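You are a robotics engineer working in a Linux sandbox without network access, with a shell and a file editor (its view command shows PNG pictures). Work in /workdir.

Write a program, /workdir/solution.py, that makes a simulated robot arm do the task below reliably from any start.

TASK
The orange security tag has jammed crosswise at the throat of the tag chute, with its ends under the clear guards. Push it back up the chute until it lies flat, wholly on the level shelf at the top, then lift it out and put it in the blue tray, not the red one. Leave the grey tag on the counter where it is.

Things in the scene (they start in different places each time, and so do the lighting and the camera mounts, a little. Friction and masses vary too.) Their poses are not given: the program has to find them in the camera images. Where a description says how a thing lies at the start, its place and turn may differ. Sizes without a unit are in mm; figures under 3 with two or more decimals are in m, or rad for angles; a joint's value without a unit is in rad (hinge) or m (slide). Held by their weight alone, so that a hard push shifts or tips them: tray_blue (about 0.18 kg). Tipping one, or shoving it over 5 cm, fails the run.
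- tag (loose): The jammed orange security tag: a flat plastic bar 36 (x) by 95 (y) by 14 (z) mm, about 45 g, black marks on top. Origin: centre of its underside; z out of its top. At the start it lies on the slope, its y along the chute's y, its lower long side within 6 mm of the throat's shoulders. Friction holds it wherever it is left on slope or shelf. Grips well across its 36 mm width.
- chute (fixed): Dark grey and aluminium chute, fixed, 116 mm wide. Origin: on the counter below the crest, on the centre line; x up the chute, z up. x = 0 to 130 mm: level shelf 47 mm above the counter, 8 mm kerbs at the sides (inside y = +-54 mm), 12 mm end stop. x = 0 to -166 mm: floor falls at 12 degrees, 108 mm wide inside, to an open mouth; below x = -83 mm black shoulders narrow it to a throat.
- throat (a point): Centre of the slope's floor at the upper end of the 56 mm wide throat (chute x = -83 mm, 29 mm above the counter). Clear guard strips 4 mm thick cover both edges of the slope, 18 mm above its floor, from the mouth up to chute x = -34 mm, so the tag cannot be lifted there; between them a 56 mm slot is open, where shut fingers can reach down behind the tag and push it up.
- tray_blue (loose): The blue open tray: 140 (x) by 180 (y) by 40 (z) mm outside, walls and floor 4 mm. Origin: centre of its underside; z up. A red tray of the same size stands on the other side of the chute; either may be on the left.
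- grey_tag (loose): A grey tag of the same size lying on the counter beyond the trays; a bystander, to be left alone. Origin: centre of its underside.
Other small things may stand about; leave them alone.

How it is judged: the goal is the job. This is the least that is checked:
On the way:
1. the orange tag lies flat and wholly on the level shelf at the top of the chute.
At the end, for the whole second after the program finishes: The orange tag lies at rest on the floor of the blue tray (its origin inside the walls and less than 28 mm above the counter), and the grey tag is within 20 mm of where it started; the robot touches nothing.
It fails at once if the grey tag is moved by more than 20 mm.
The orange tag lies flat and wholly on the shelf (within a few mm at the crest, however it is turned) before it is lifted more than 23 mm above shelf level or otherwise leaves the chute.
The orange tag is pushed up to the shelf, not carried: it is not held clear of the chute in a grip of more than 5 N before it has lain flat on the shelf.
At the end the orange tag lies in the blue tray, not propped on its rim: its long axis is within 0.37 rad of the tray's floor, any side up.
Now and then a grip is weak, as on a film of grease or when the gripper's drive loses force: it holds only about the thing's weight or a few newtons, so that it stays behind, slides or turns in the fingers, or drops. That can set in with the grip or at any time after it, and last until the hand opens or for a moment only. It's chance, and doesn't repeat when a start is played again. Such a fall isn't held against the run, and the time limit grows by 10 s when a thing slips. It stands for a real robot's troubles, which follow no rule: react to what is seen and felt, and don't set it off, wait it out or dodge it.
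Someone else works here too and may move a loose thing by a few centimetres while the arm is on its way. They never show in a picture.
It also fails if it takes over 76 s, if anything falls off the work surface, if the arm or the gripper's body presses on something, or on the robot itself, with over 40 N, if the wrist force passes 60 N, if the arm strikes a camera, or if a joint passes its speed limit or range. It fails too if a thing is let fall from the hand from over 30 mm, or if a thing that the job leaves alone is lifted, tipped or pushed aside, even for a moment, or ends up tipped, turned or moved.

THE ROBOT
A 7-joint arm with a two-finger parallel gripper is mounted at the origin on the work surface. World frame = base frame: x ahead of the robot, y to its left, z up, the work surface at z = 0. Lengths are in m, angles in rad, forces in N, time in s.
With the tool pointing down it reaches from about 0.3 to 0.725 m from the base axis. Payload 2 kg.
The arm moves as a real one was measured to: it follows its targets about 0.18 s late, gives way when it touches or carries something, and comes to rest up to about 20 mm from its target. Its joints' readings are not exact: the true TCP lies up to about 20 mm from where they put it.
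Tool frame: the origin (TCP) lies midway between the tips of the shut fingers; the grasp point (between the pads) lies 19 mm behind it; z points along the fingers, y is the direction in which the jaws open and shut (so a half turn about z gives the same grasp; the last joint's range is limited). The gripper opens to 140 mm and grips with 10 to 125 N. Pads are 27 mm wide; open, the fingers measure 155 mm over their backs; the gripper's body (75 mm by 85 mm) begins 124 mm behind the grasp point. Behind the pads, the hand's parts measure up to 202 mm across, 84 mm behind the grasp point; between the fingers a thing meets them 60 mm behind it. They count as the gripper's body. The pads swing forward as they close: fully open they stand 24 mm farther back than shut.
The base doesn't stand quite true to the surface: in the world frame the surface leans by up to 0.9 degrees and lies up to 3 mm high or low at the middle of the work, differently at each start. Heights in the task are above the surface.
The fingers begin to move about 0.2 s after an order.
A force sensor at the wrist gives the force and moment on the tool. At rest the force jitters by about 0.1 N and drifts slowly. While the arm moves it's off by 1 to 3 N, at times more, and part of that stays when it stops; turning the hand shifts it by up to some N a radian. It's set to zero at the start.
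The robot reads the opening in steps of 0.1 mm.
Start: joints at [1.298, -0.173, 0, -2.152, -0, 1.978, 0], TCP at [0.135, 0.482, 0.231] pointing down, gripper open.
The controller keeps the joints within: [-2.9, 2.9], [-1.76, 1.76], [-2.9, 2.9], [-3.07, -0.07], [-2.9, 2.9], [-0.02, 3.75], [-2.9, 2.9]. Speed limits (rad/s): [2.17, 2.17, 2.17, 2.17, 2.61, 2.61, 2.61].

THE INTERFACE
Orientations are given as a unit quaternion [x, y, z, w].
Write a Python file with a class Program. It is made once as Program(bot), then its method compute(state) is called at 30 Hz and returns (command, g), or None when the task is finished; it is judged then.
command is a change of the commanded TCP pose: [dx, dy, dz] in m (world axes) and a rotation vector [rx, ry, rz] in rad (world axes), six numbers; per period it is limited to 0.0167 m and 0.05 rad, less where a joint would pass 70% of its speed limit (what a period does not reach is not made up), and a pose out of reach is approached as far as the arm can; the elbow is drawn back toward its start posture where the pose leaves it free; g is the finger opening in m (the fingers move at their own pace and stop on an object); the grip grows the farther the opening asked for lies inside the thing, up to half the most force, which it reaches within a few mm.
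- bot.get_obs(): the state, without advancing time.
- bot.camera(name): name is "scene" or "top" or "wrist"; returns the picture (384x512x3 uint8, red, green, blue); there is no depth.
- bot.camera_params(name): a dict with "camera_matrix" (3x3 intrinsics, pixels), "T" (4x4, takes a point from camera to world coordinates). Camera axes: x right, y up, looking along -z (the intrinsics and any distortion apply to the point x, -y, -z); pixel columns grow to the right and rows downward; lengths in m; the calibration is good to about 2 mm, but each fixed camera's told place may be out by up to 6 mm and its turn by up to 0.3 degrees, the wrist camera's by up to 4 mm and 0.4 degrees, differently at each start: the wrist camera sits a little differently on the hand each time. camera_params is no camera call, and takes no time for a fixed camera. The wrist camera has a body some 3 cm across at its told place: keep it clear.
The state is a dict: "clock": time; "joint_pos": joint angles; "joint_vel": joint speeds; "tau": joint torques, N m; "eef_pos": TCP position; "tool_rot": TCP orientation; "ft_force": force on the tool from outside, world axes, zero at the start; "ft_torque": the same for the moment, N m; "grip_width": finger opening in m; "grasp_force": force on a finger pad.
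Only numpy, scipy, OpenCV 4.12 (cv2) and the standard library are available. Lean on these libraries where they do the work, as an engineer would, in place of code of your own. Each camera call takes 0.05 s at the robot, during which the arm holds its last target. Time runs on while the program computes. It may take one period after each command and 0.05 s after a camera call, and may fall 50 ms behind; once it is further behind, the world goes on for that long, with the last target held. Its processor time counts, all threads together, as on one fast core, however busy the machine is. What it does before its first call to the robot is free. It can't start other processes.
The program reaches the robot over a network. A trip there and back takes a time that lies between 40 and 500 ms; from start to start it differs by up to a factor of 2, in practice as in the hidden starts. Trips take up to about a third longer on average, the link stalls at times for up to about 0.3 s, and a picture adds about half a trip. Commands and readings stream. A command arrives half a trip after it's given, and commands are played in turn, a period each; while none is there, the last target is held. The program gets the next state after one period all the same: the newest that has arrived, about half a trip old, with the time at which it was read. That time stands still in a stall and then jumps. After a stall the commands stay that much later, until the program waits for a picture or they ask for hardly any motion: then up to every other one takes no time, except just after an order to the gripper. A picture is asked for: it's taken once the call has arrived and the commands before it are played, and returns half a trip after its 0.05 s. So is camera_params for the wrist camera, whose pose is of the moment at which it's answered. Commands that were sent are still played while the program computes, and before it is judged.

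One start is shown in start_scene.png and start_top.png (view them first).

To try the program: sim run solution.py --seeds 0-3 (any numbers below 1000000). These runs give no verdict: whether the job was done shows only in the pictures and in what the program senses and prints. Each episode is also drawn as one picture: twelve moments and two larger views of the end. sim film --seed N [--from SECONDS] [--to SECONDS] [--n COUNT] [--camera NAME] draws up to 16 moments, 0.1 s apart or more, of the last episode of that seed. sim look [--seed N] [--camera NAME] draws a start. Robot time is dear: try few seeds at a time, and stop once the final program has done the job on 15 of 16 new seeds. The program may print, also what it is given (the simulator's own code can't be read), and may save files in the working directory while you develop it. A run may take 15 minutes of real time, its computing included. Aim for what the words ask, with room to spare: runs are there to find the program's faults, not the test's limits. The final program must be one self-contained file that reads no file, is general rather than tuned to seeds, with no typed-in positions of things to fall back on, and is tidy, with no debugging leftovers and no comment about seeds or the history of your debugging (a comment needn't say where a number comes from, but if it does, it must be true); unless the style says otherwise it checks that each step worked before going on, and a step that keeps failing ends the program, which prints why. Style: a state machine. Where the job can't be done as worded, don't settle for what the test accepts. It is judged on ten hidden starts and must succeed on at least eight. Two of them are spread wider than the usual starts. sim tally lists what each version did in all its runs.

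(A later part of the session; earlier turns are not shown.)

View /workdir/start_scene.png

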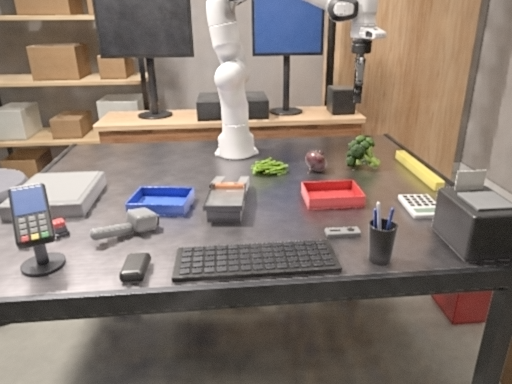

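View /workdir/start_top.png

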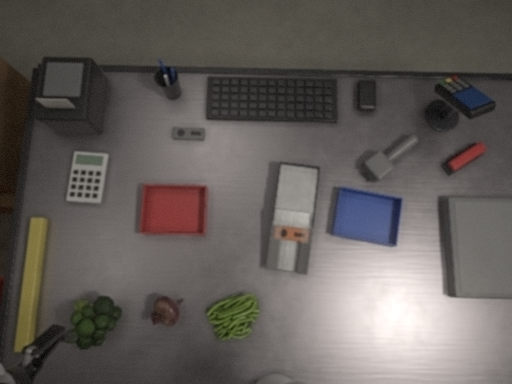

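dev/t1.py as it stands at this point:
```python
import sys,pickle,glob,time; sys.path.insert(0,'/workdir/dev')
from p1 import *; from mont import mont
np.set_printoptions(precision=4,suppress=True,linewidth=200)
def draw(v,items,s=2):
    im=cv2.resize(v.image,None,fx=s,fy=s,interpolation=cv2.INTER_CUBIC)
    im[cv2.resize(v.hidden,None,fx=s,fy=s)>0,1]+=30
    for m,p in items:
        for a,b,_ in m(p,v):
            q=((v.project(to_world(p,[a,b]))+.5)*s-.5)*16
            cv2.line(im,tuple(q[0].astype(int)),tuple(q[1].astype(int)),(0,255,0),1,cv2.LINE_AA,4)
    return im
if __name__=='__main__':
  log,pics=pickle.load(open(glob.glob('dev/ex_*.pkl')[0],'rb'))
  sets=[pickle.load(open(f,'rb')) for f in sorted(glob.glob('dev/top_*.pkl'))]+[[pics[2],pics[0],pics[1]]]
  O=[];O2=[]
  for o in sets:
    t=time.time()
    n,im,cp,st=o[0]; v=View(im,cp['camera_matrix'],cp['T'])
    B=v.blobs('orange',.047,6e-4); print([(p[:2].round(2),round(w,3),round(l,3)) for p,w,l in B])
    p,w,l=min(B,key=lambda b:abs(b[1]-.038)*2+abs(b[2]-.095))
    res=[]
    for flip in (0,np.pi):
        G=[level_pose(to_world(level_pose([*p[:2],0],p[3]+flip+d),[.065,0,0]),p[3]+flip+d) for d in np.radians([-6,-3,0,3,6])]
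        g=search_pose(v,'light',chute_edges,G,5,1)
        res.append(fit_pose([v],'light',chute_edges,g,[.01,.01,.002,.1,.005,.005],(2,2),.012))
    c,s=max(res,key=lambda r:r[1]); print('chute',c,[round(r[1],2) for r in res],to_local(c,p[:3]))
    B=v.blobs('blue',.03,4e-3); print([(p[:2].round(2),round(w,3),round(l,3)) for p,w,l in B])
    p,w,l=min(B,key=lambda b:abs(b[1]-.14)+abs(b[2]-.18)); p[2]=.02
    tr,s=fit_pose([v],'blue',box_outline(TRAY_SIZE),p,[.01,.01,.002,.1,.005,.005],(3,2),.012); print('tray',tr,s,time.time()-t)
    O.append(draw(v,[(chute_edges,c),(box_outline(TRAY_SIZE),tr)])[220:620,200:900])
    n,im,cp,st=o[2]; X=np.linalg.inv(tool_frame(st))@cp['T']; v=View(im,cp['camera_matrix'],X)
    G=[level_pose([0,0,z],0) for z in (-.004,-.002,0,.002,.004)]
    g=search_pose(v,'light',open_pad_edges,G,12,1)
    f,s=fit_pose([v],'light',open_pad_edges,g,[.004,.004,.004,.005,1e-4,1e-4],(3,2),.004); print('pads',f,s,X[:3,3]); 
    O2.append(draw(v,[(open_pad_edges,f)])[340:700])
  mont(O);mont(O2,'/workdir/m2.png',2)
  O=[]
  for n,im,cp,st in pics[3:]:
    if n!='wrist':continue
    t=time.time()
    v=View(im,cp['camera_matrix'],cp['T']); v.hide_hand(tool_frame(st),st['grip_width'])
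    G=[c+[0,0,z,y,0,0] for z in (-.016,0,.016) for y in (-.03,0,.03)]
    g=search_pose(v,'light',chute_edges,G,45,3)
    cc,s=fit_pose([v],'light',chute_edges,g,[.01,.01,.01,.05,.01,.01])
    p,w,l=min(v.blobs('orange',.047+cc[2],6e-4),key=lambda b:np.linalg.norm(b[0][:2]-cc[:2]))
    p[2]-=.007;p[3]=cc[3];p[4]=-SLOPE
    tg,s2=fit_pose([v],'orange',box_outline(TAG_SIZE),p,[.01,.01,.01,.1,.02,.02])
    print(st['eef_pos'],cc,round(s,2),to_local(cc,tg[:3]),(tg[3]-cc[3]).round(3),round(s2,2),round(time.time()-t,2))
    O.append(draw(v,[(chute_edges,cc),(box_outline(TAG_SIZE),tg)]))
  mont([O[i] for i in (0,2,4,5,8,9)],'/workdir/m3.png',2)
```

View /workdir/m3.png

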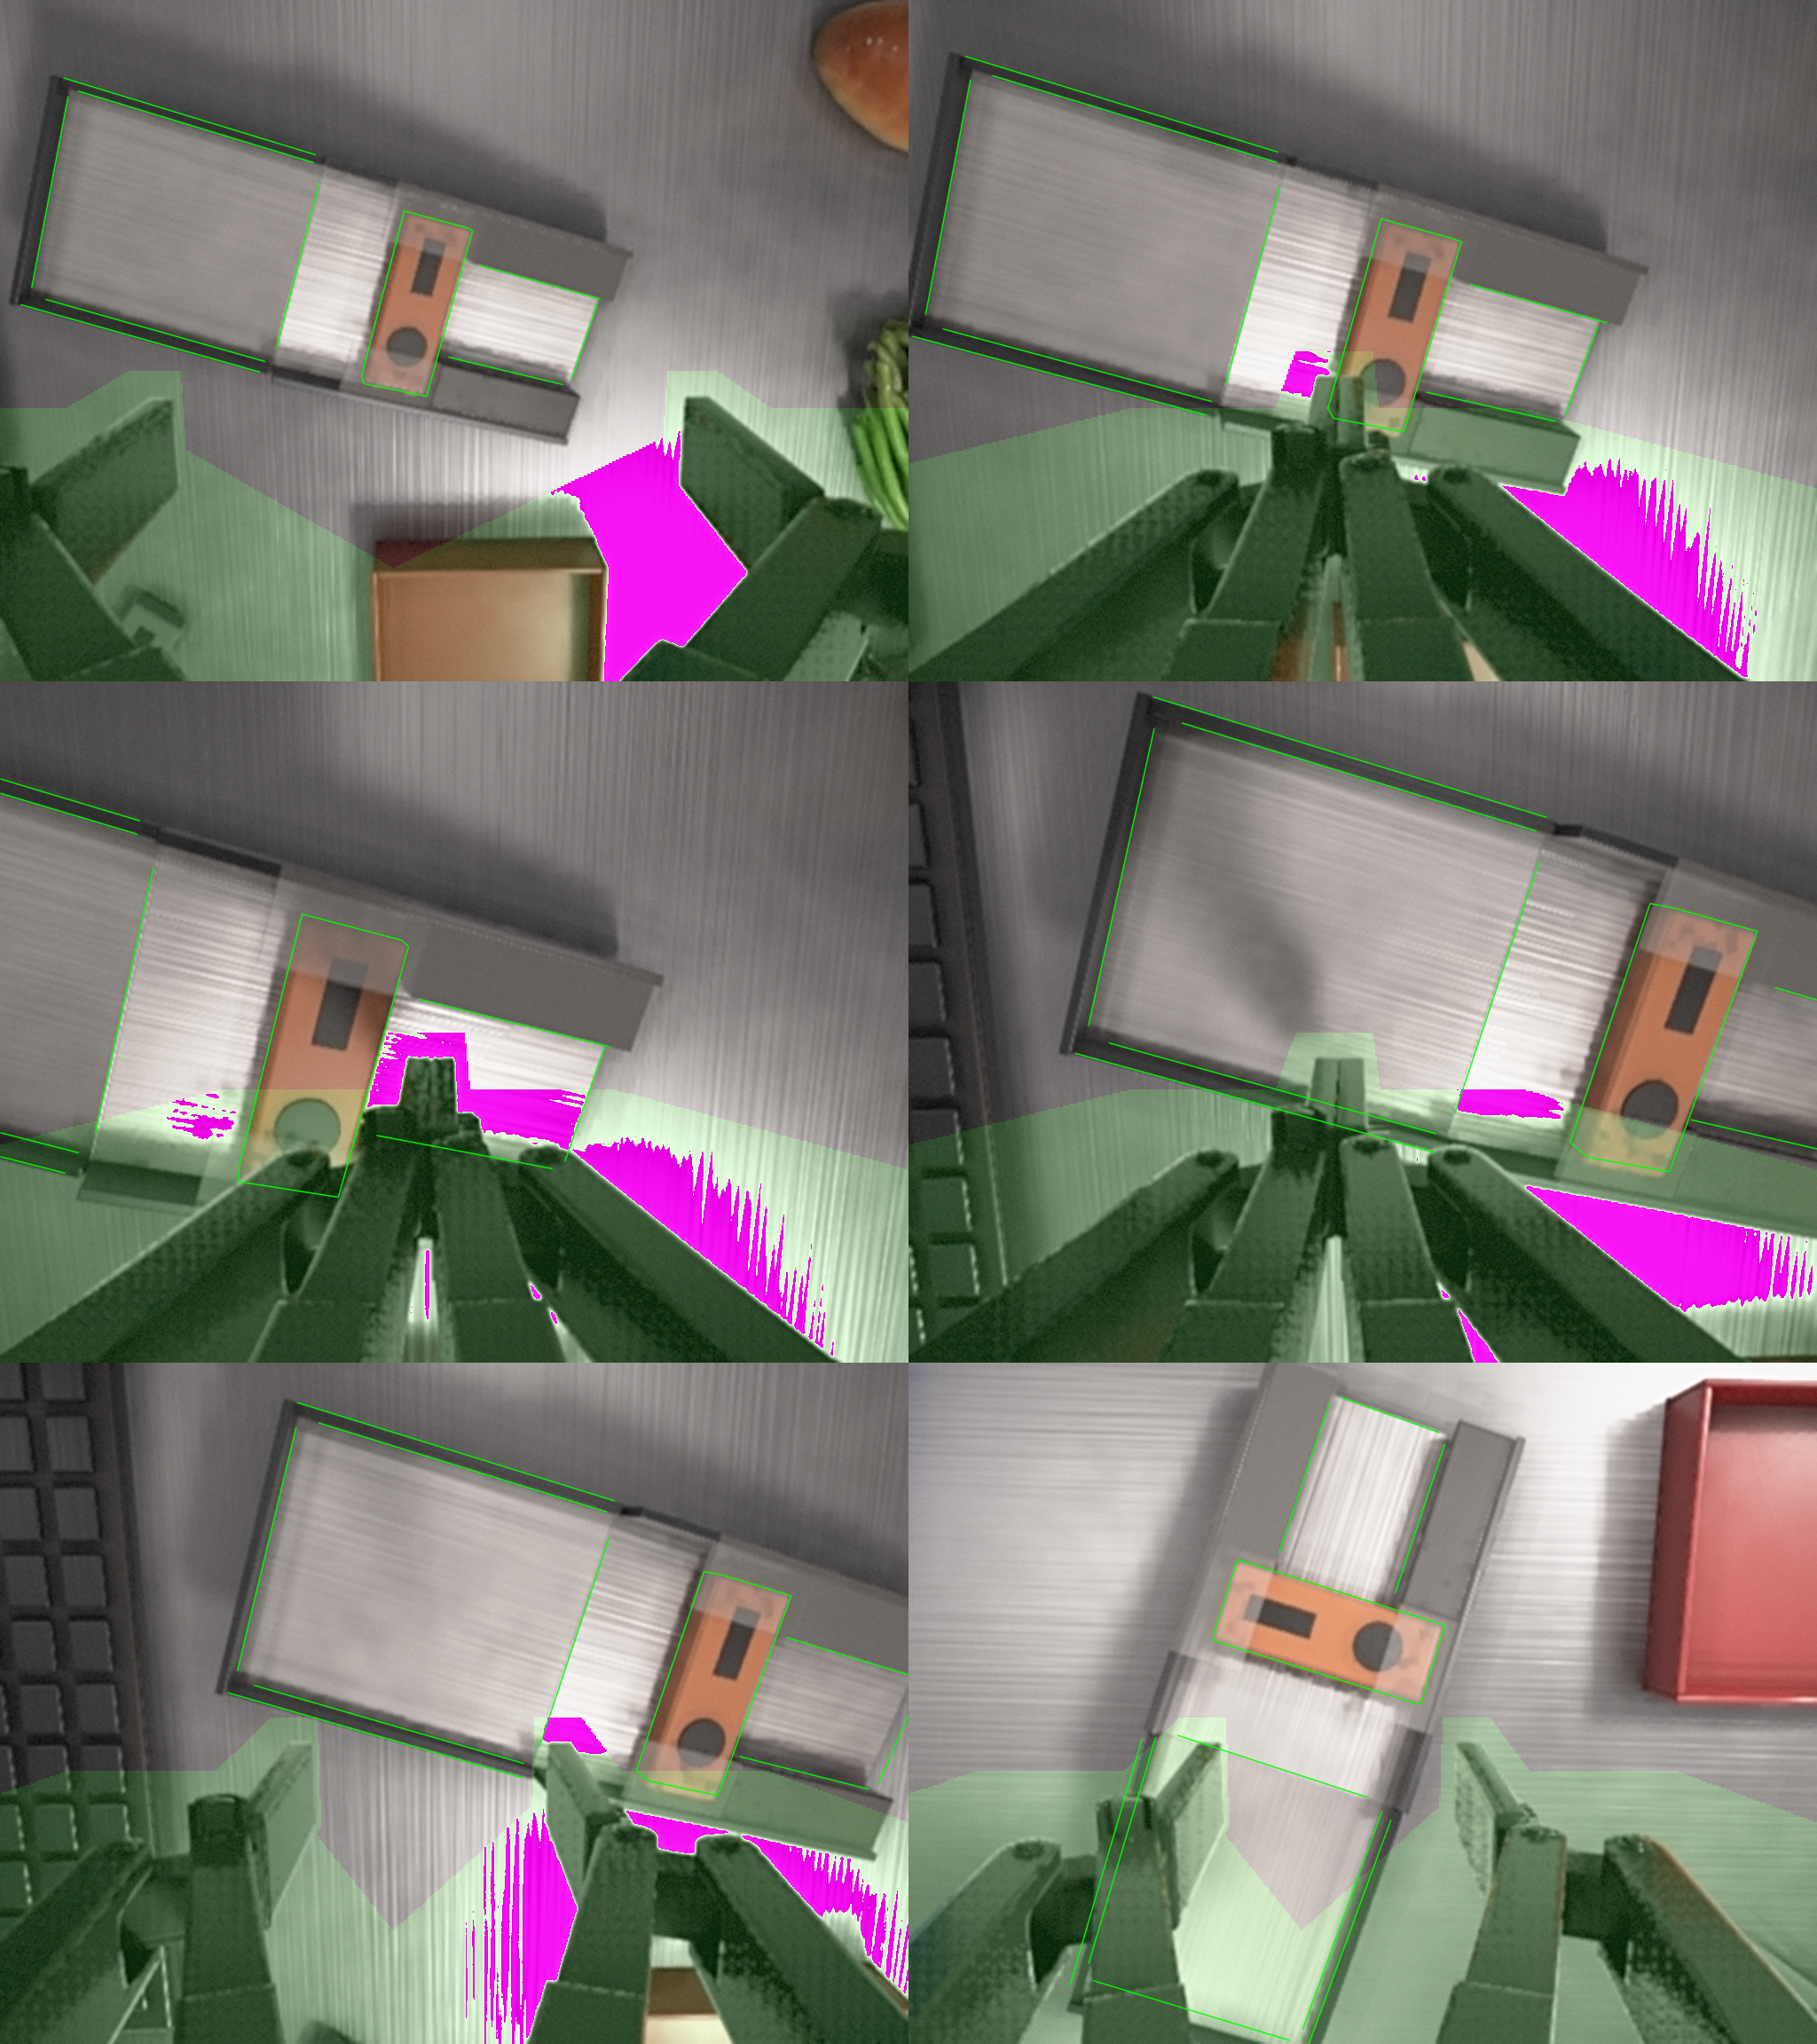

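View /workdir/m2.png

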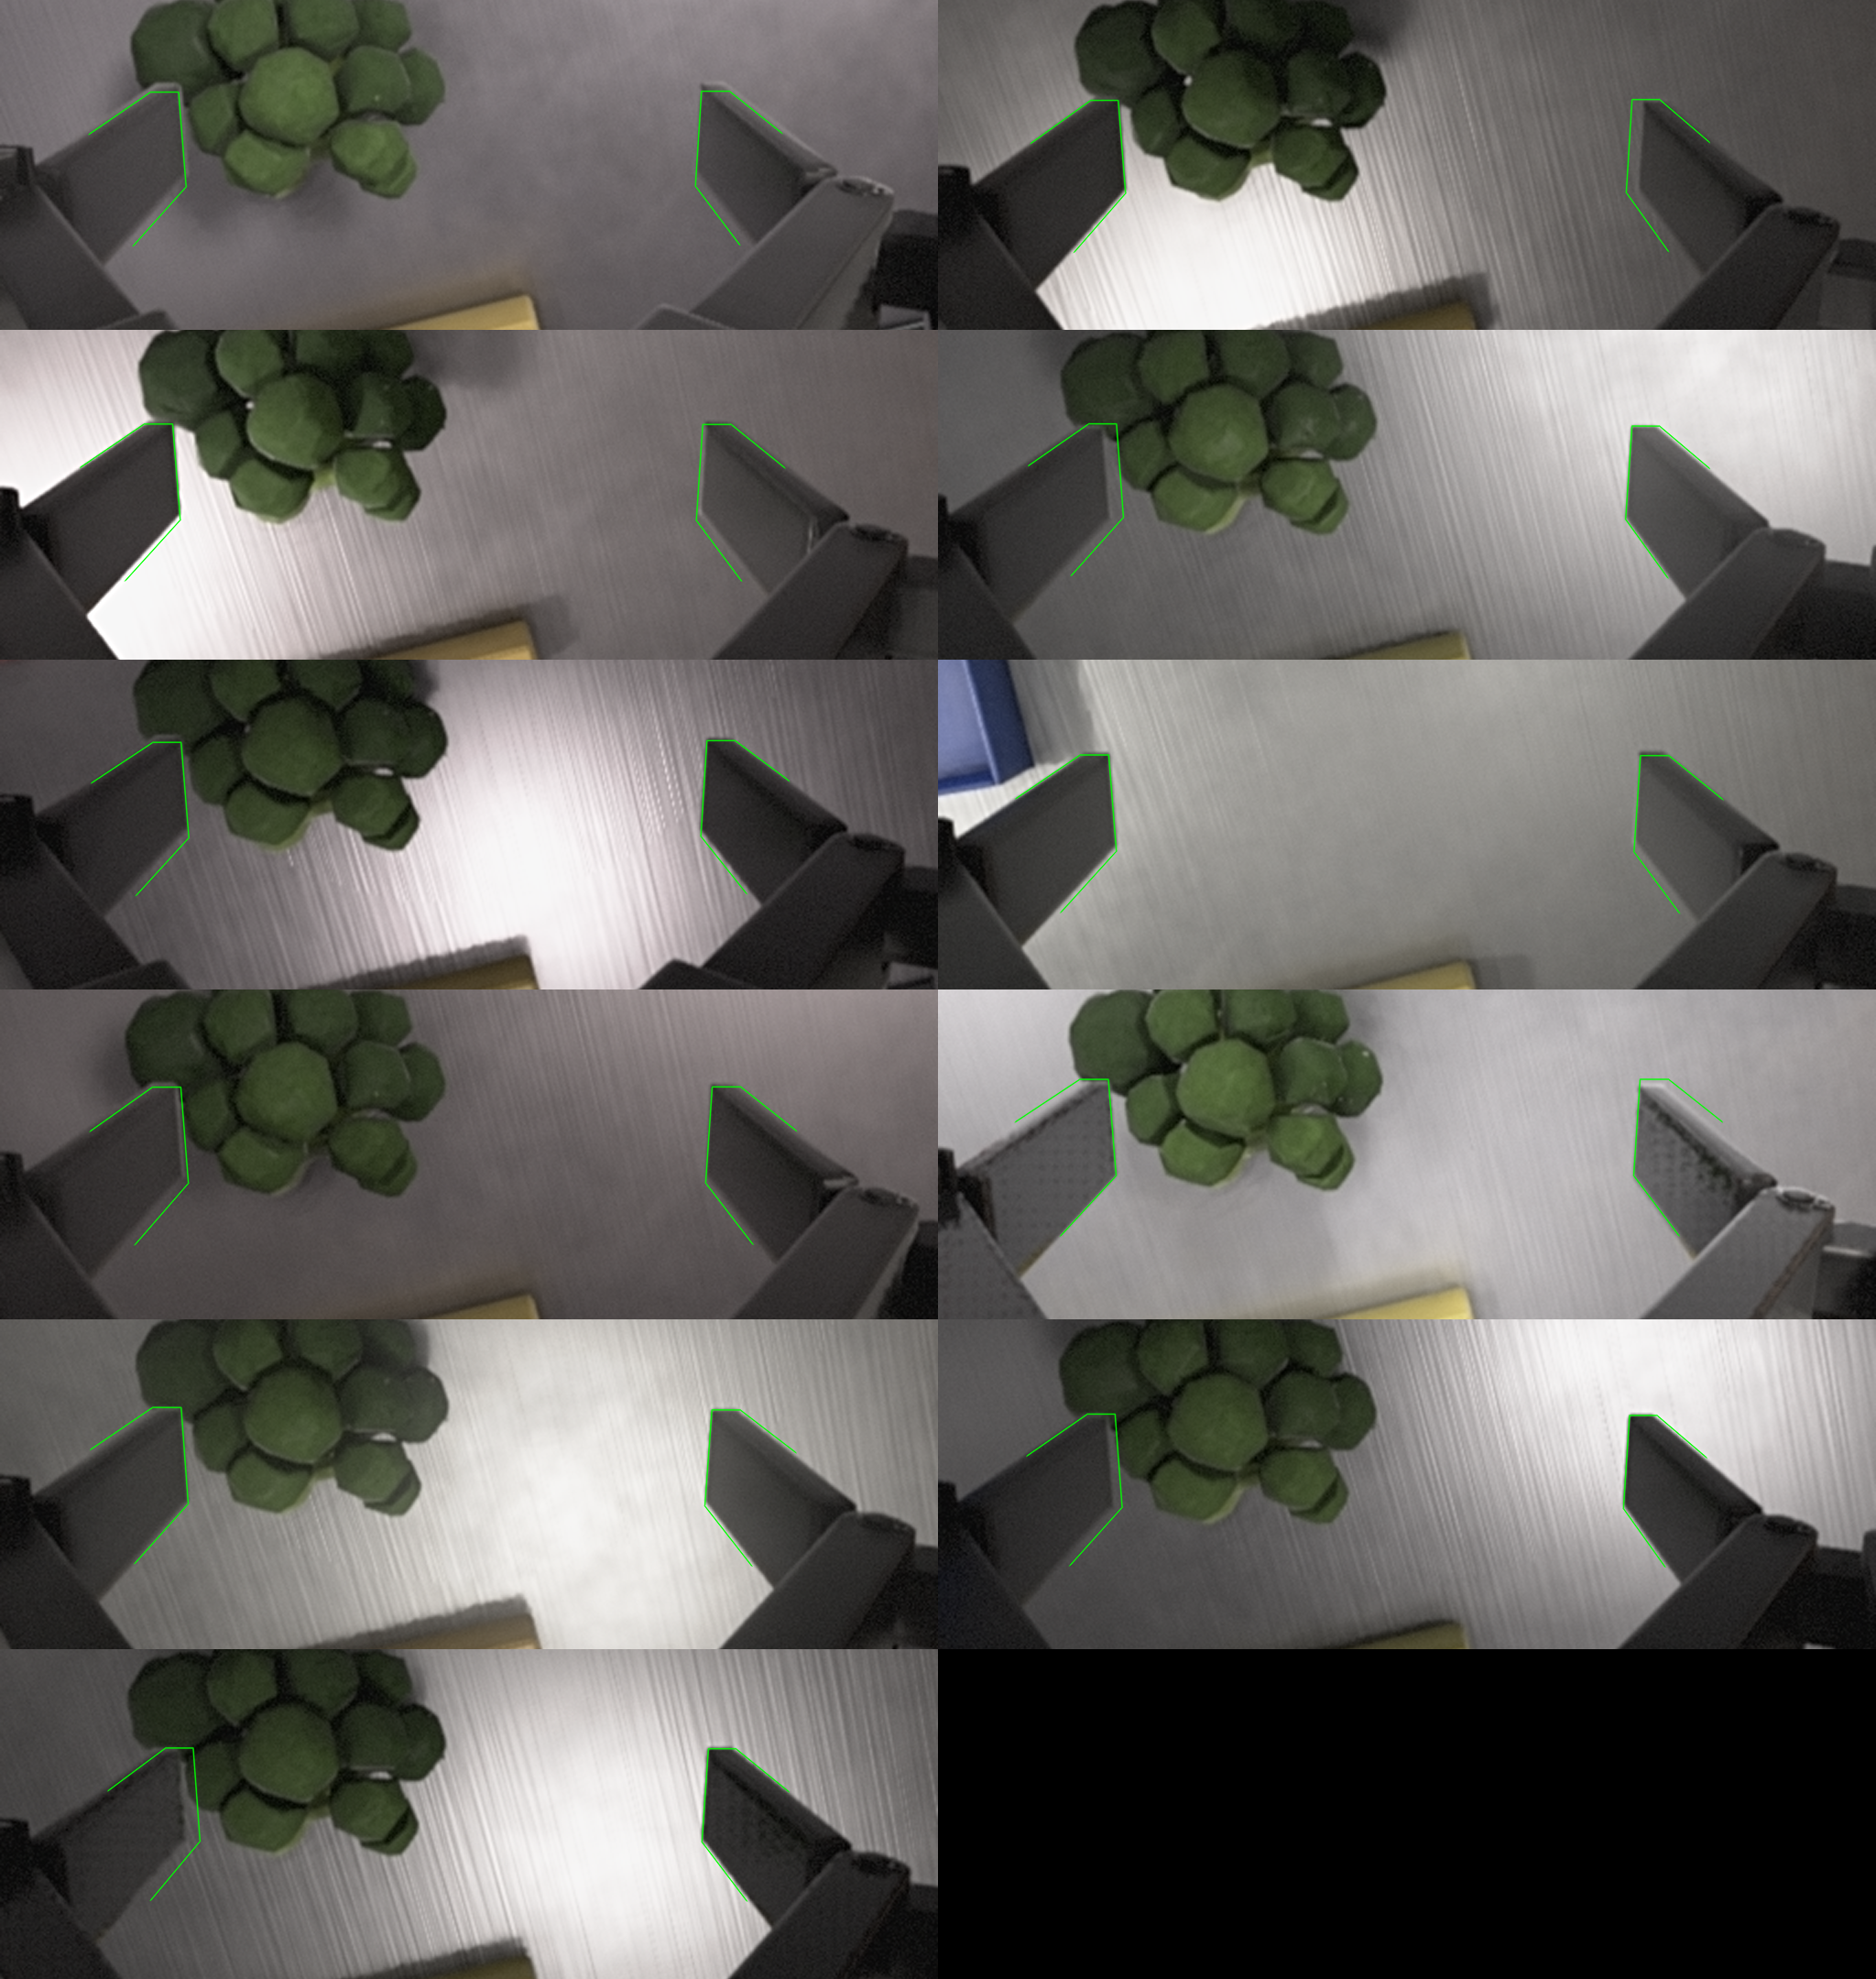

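```bash
cd /workdir; cat > dev/t2.py <<'E'
from t1 import *
log,pics=pickle.load(open(glob.glob('dev/ex_*.pkl')[0],'rb'))
sets=[pickle.load(open(f,'rb'))[2] for f in sorted(glob.glob('dev/top_*.pkl'))]+[pics[1],pics[3]]
V=[View(im,cp['camera_matrix'],np.linalg.inv(tool_frame(st))@cp['T']) for n,im,cp,st in sets]
def model(q):
    inner,near,far,th,fl,fl2=q
    def e(pose,view):
        tip=-.024;E=[]
        for s in (-1,1):
            ring=np.array([(near,s*(inner+th+fl2),tip-.035),(near,s*(inner+th),tip),(near,s*inner,tip),(far,s*inner,tip),(far,s*(inner+fl),tip-.035)])[::-s]
            E+=[(a,b,True) for a,b in zip(ring,ring[1:])]
        return E
    return e
def ev(q):
    R=[]
    for v in V:
        g=search_pose(v,'light',model(q),[level_pose([0,0,z],0) for z in (-.004,-.002,0,.002,.004)],12,1)
        R.append(fit_pose([v],'light',model(q),g,[.004,.004,.004,.005,1e-4,1e-4],(3,2),.004))
    return R
q=np.array([.0712,-.0135,.0135,.0065,.001,.001])
for it in range(4):
    R=ev(q); P=np.array([r[0] for r in R]); print(q,np.mean([r[1] for r in R]),P.mean(0))
    M=[match_edges(v,'light',model(q),p,3,.004) for v,p in zip(V,P)]
    def res(x):
        o=[]
        for v,p,d,m in zip(V,P,x[6:].reshape(-1,3),M):
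            pl=[]
            for (a,b,_),(a0,b0,_) in zip(model(x[:6])(0,0),model(q)(0,0)):
                c=max(1,round(np.linalg.norm(b0-a0)/.004)); pl+=[a+(b-a)*(i+.5)/c for i in range(c)]
            o+=[m[3]*np.arcsinh(((v.project(to_world(np.r_[d,p[3:]],pl))-m[1])*m[2]).sum(1)),d/.003]
        return np.concatenate(o)
    q=least_squares(res,np.r_[q,P[:,:3].ravel()],x_scale=.001).x[:6]
for r in R:print(r[0],r[1])
mont([draw(v,[(model(q),r[0])])[340:700] for v,r in zip(V,R)],'/workdir/m2.png',2)
E
sed -i 's/,1\]+=30/,1]\/\/=2/' dev/t1.py; PYTHONPATH=dev python3 dev/t2.py
```

View /workdir/m2.png

```text
Traceback (most recent call last):
  File "/workdir/dev/t2.py", line 1, in <module>
    from t1 import *
  File "/workdir/dev/t1.py", line 2, in <module>
    from p1 import *; from mont import mont
    ^^^^^^^^^^^^^^^^
  File "/workdir/dev/p1.py", line 11, in <module>
    import cv2
ModuleNotFoundError: No module named 'cv2'
```

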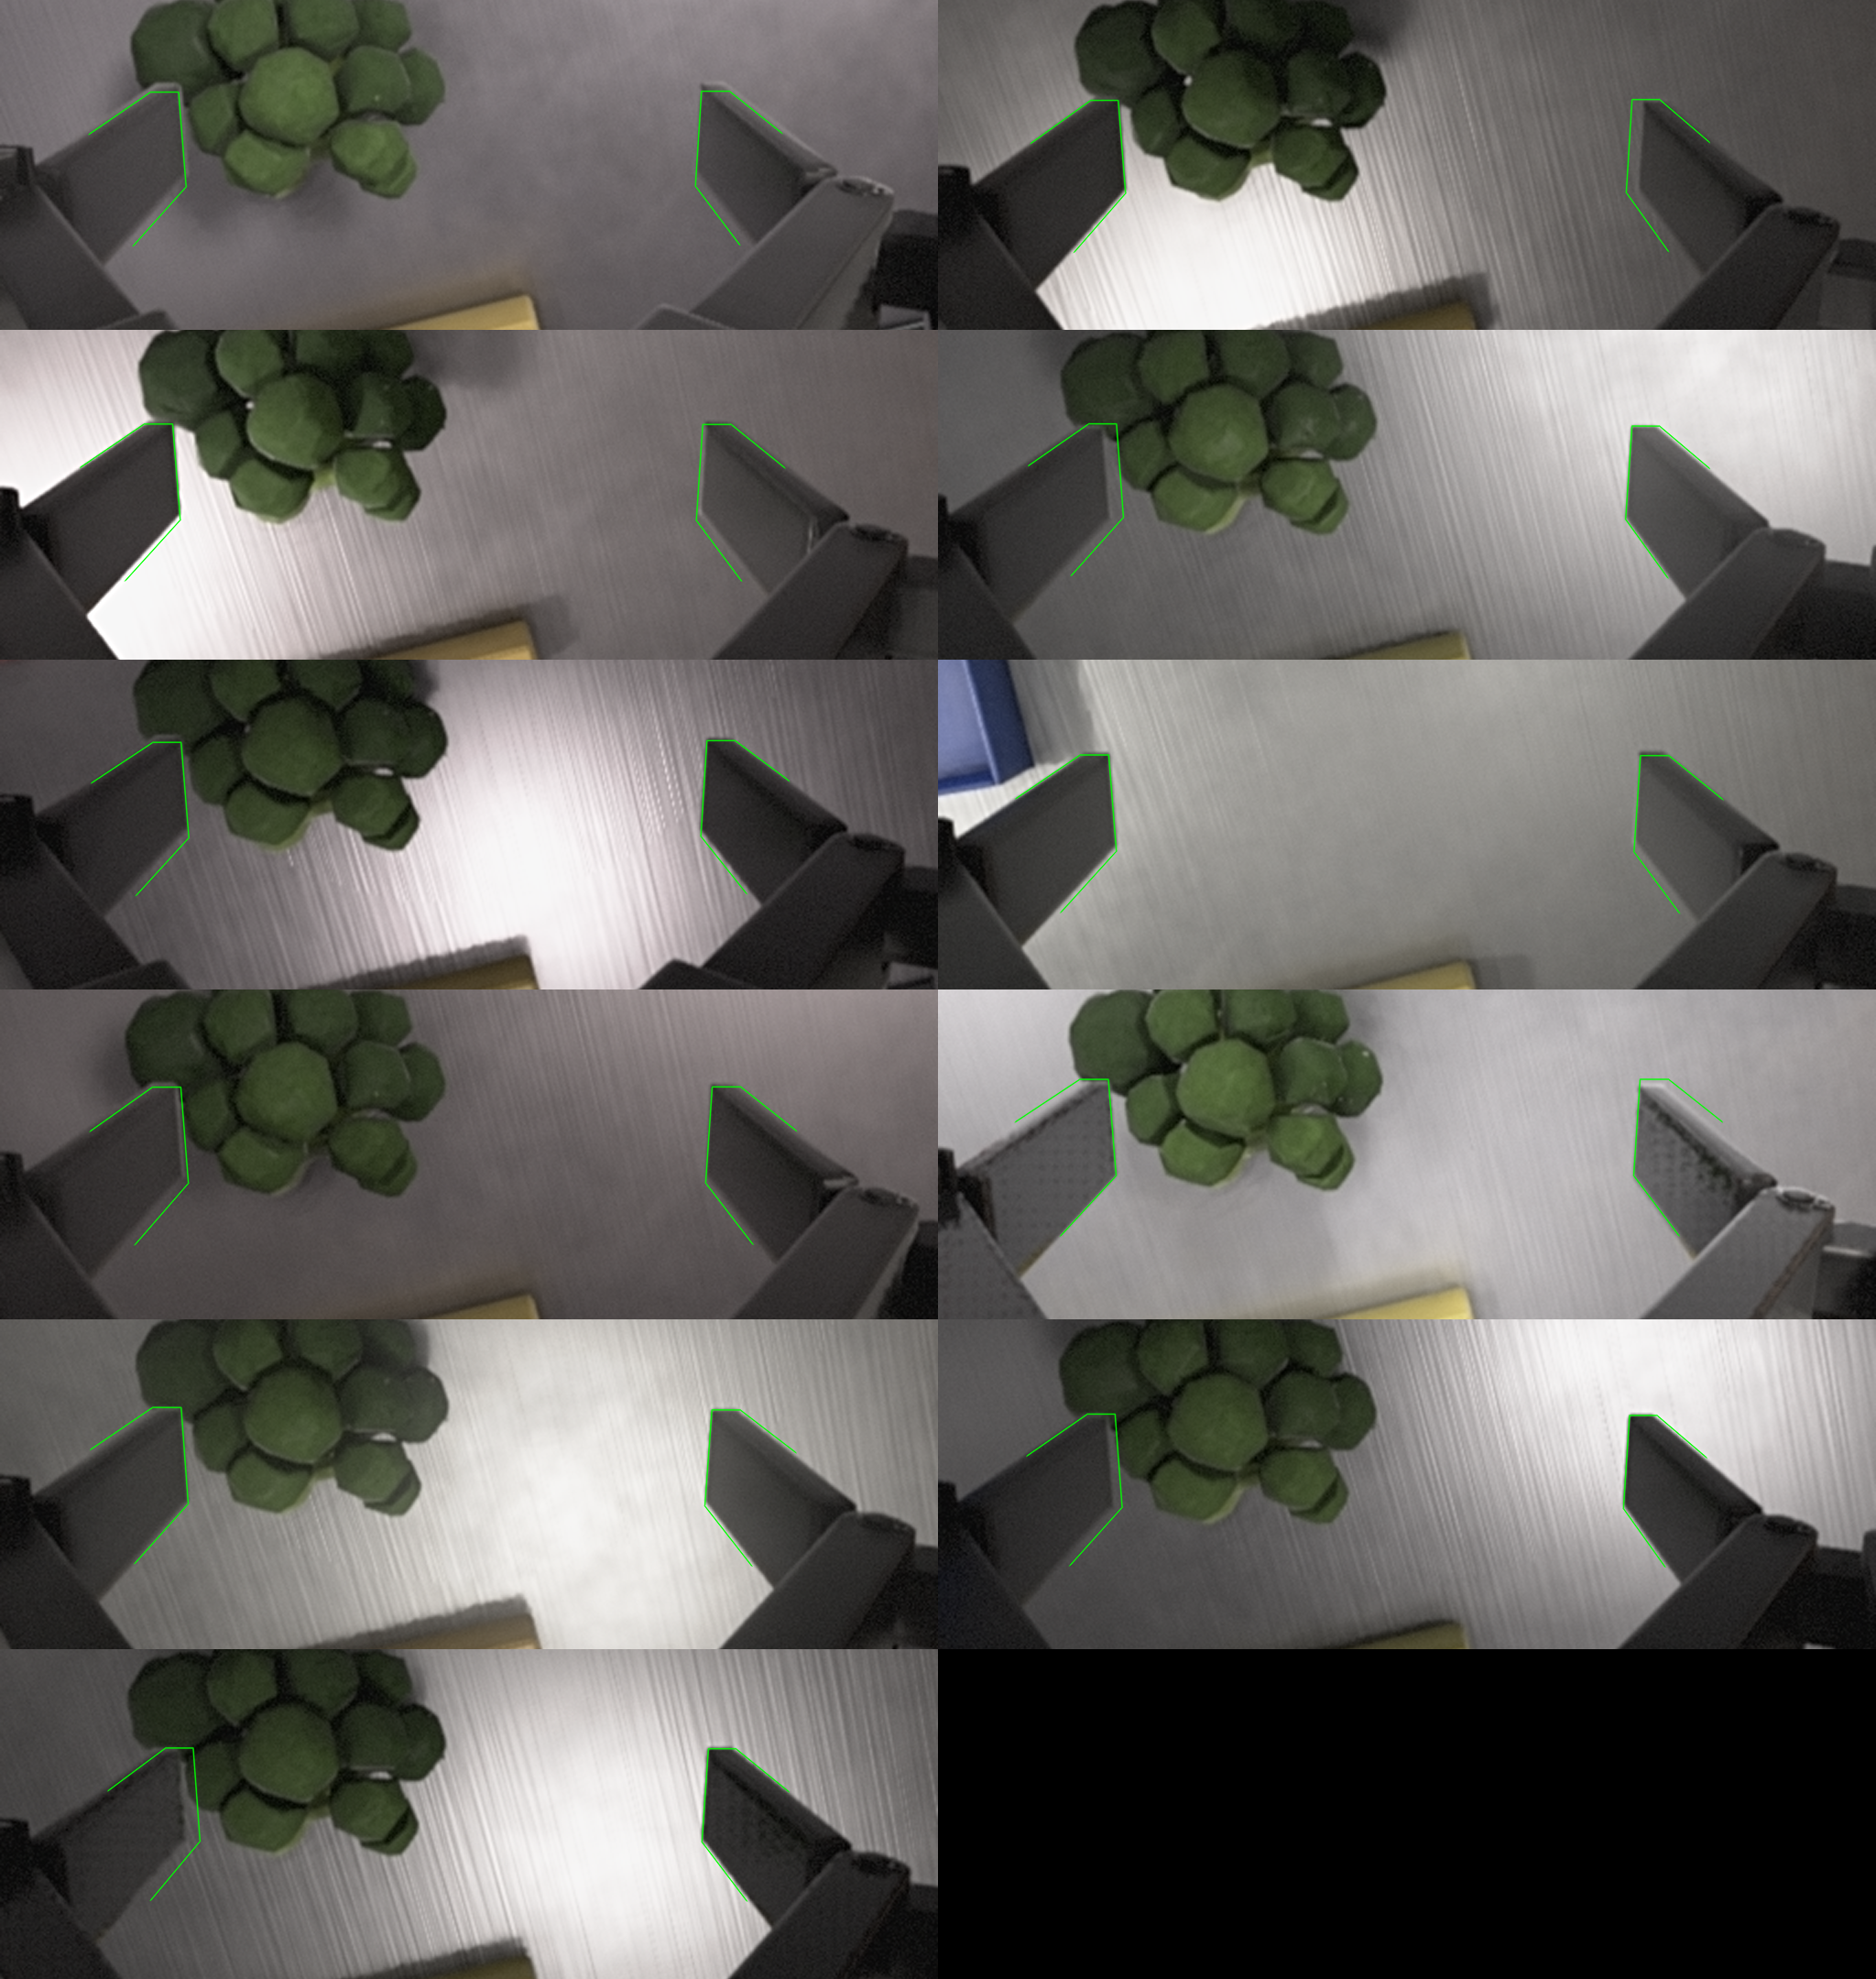

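```bash
cd /workdir; python3 dev/t2.py; python3 -c "
import cv2;i=cv2.imread('m2.png');cv2.imwrite('m2.png',i[:1440])"
```

View /workdir/m2.png

```text
[ 0.0712 -0.0135  0.0135  0.0065  0.001   0.001 ] 0.23691434661547342 [ 0.0005 -0.0014 -0.0017 -0.0002 -0.      0.    ]
[ 0.0718 -0.0123  0.0145  0.0071  0.0006  0.0007] 0.23874976361791292 [ 0.0008 -0.0021 -0.0008 -0.0001 -0.     -0.    ]
[ 0.072  -0.0112  0.0154  0.007   0.0005  0.0006] 0.23598987547059855 [-0.0004 -0.0026 -0.0016 -0.      0.     -0.    ]
[ 0.0725 -0.0112  0.0157  0.007   0.0007  0.0006] 0.23777012154459953 [ 0.0001 -0.0021 -0.0012 -0.0002 -0.     -0.    ]
[-0.0039 -0.0049 -0.0013 -0.0001 -0.     -0.    ] 0.3152751326560974
[-0.0062 -0.0061  0.0019 -0.0001 -0.     -0.    ] 0.2341097891330719
[-0.0037 -0.001  -0.003   0.0006 -0.      0.    ] 0.16359654068946838
[ 0.0039 -0.0058 -0.0002  0.0001  0.      0.    ] 0.1557374894618988
[ 0.0054 -0.0006 -0.0018  0.0001 -0.     -0.    ] 0.35873931646347046
[-0.0043  0.0001 -0.0027  0.0002  0.      0.    ] 0.17082573473453522
[-0.0024 -0.0053 -0.0056  0.      0.     -0.    ] 0.2855311930179596
[ 0.0017 -0.0051  0.0001 -0.0005  0.      0.    ] 0.29164910316467285
[ 0.0016  0.0061  0.0031 -0.0001 -0.      0.    ] 0.1056051105260849
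[ 0.0042 -0.006   0.0002  0.0001 -0.     -0.    ] 0.17416442930698395
[ 0.0058  0.0048 -0.0024 -0.0007 -0.      0.    ] 0.24576863646507263
[-0.0008 -0.0011 -0.0025 -0.0026  0.     -0.    ] 0.3522389829158783
```

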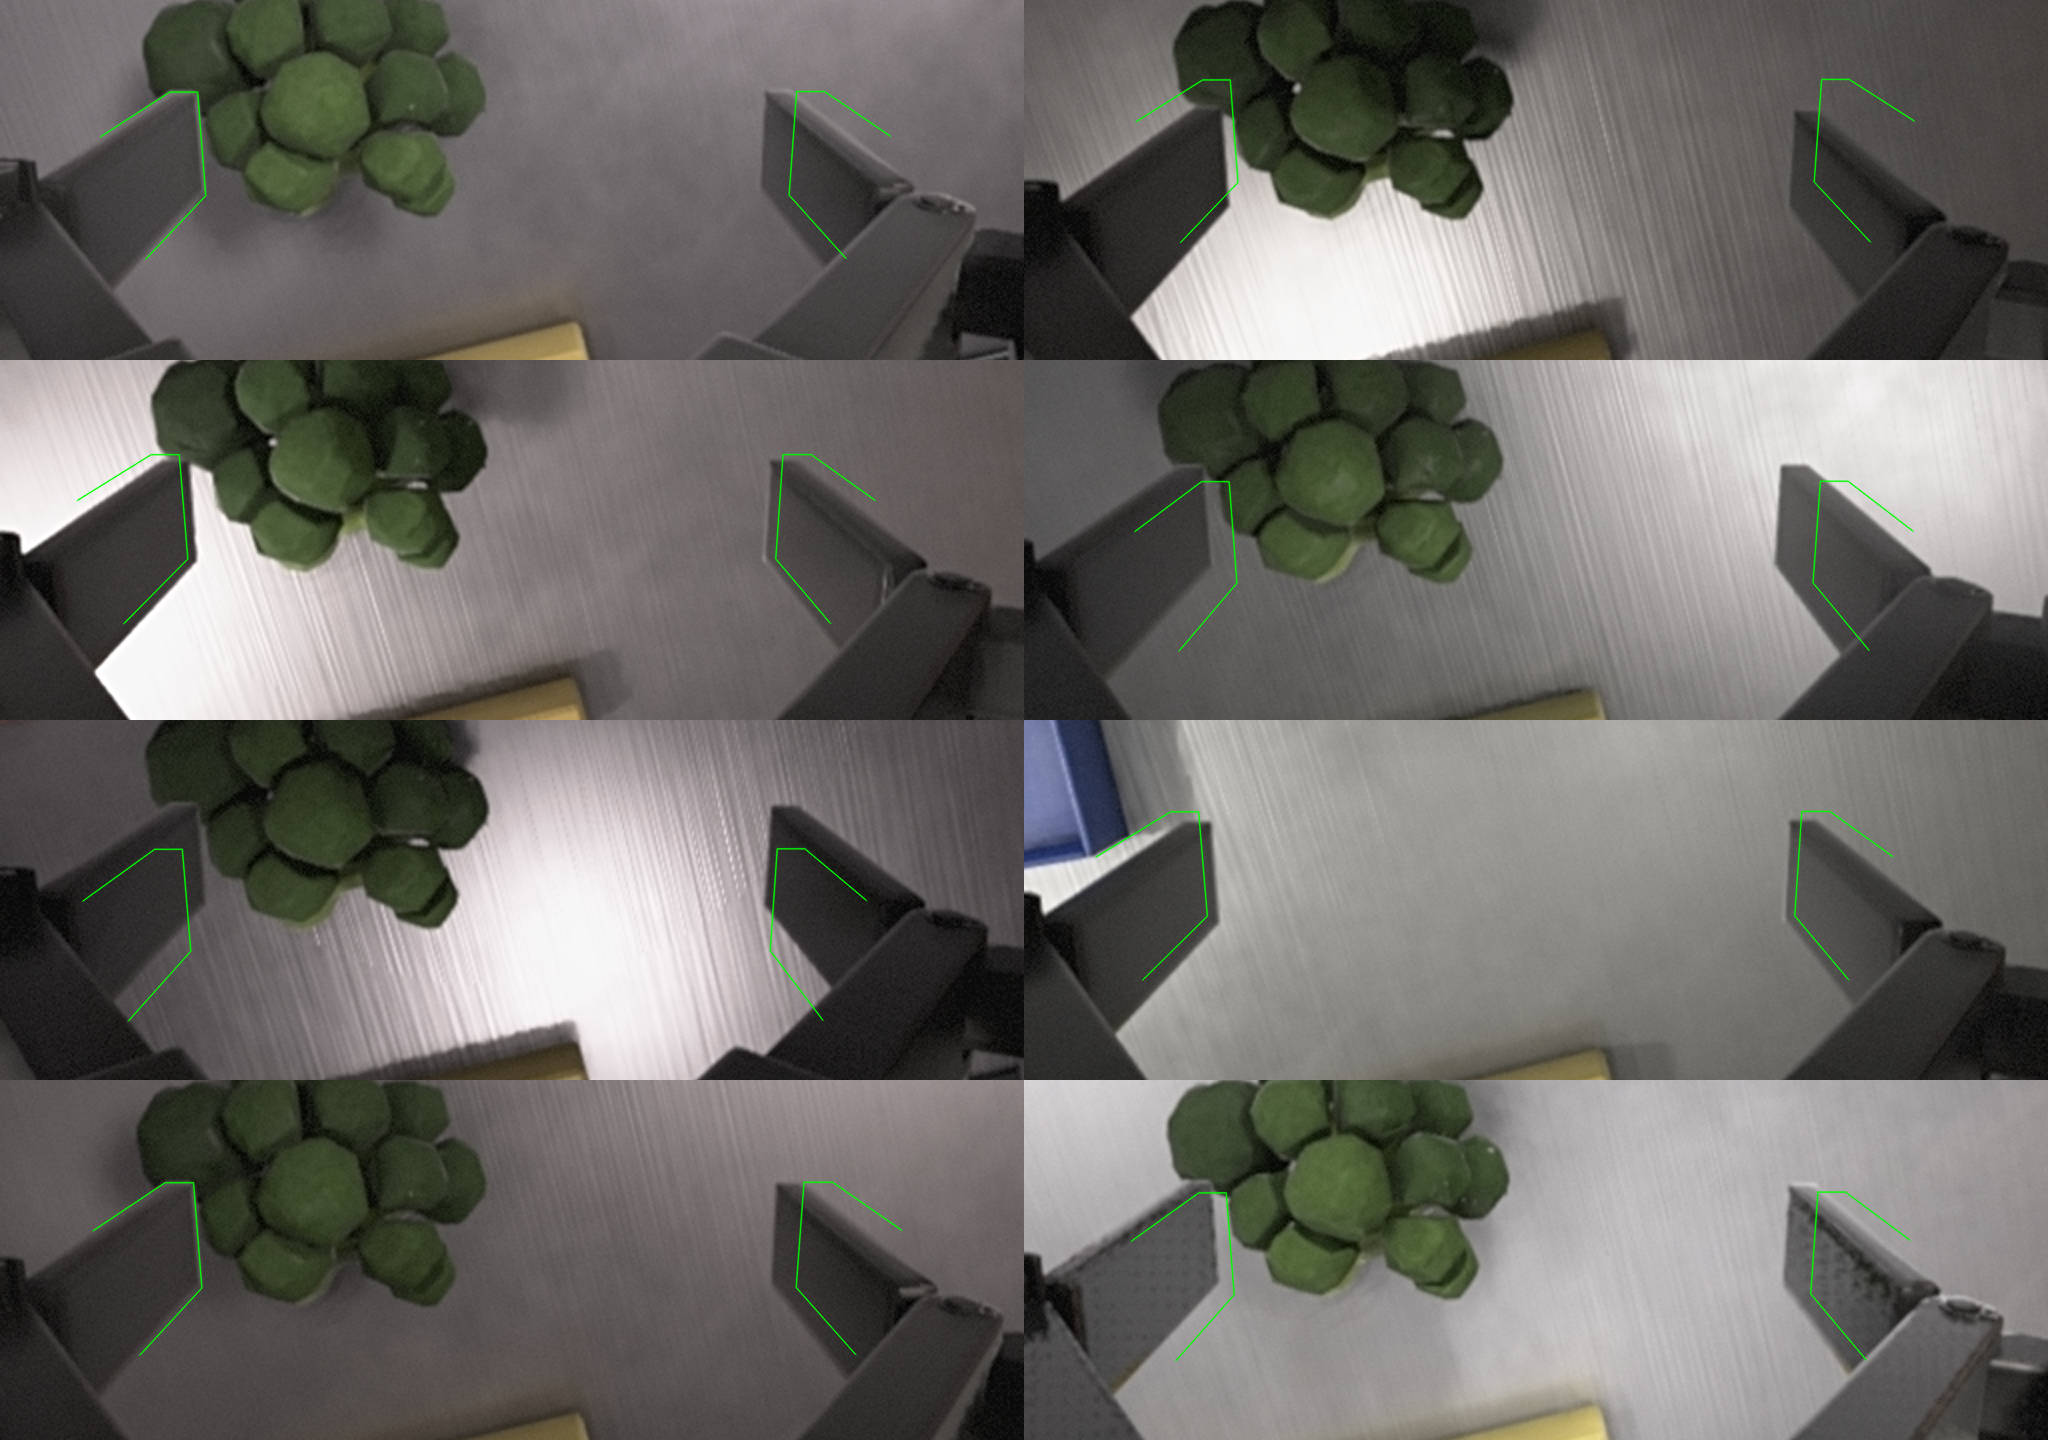

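```bash
cd /workdir; sed -i 's/\[::-s\]/[::s]/' dev/t2.py; python3 dev/t2.py; python3 -c "
import cv2;i=cv2.imread('m2.png');cv2.imwrite('m2.png',i[:1440])"
```

View /workdir/m2.png

```text
[ 0.0712 -0.0135  0.0135  0.0065  0.001   0.001 ] 0.7327673683563868 [ 0.0023 -0.0006  0.0001 -0.0015 -0.     -0.    ]
[ 0.0712 -0.0114  0.0142  0.0061  0.0001  0.0004] 0.9071200837691625 [-0.0001 -0.0006 -0.     -0.0016  0.     -0.    ]
[ 0.0712 -0.0114  0.0139  0.006  -0.0001  0.0004] 0.9288298189640045 [-0.     -0.0006 -0.     -0.0017  0.     -0.    ]
[ 0.0712 -0.0114  0.0139  0.006  -0.0001  0.0005] 0.937348335981369 [ 0.     -0.0006 -0.     -0.0017 -0.     -0.    ]
[-0.0012 -0.0007  0.0026 -0.0034 -0.     -0.    ] 0.9105323553085327
[ 0.002  -0.0017  0.001   0.0046  0.      0.    ] 0.9098339080810547
[-0.0011 -0.0009 -0.0017 -0.0007 -0.     -0.    ] 0.950730562210083
[ 0.0008  0.0023 -0.0003 -0.0039  0.     -0.    ] 0.9715647101402283
[-0.0036 -0.0016  0.0021  0.     -0.      0.    ] 0.9787949323654175
[-0.0007 -0.     -0.0009 -0.0025  0.     -0.    ] 0.9816954731941223
[-0.0004 -0.0017 -0.0033 -0.0013  0.      0.    ] 0.8690788745880127
[ 0.0008  0.0003 -0.0003  0.0032 -0.      0.    ] 0.9097685813903809
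[-0.0009 -0.0024 -0.0002 -0.0013 -0.      0.    ] 0.9826986193656921
[ 0.0012  0.0022  0.0022 -0.0023  0.      0.    ] 0.9718714356422424
[ 0.0015 -0.0015 -0.0006 -0.0054  0.     -0.    ] 0.8975965976715088
[ 0.0015 -0.0015 -0.0009 -0.0073  0.     -0.    ] 0.9140139818191528
```

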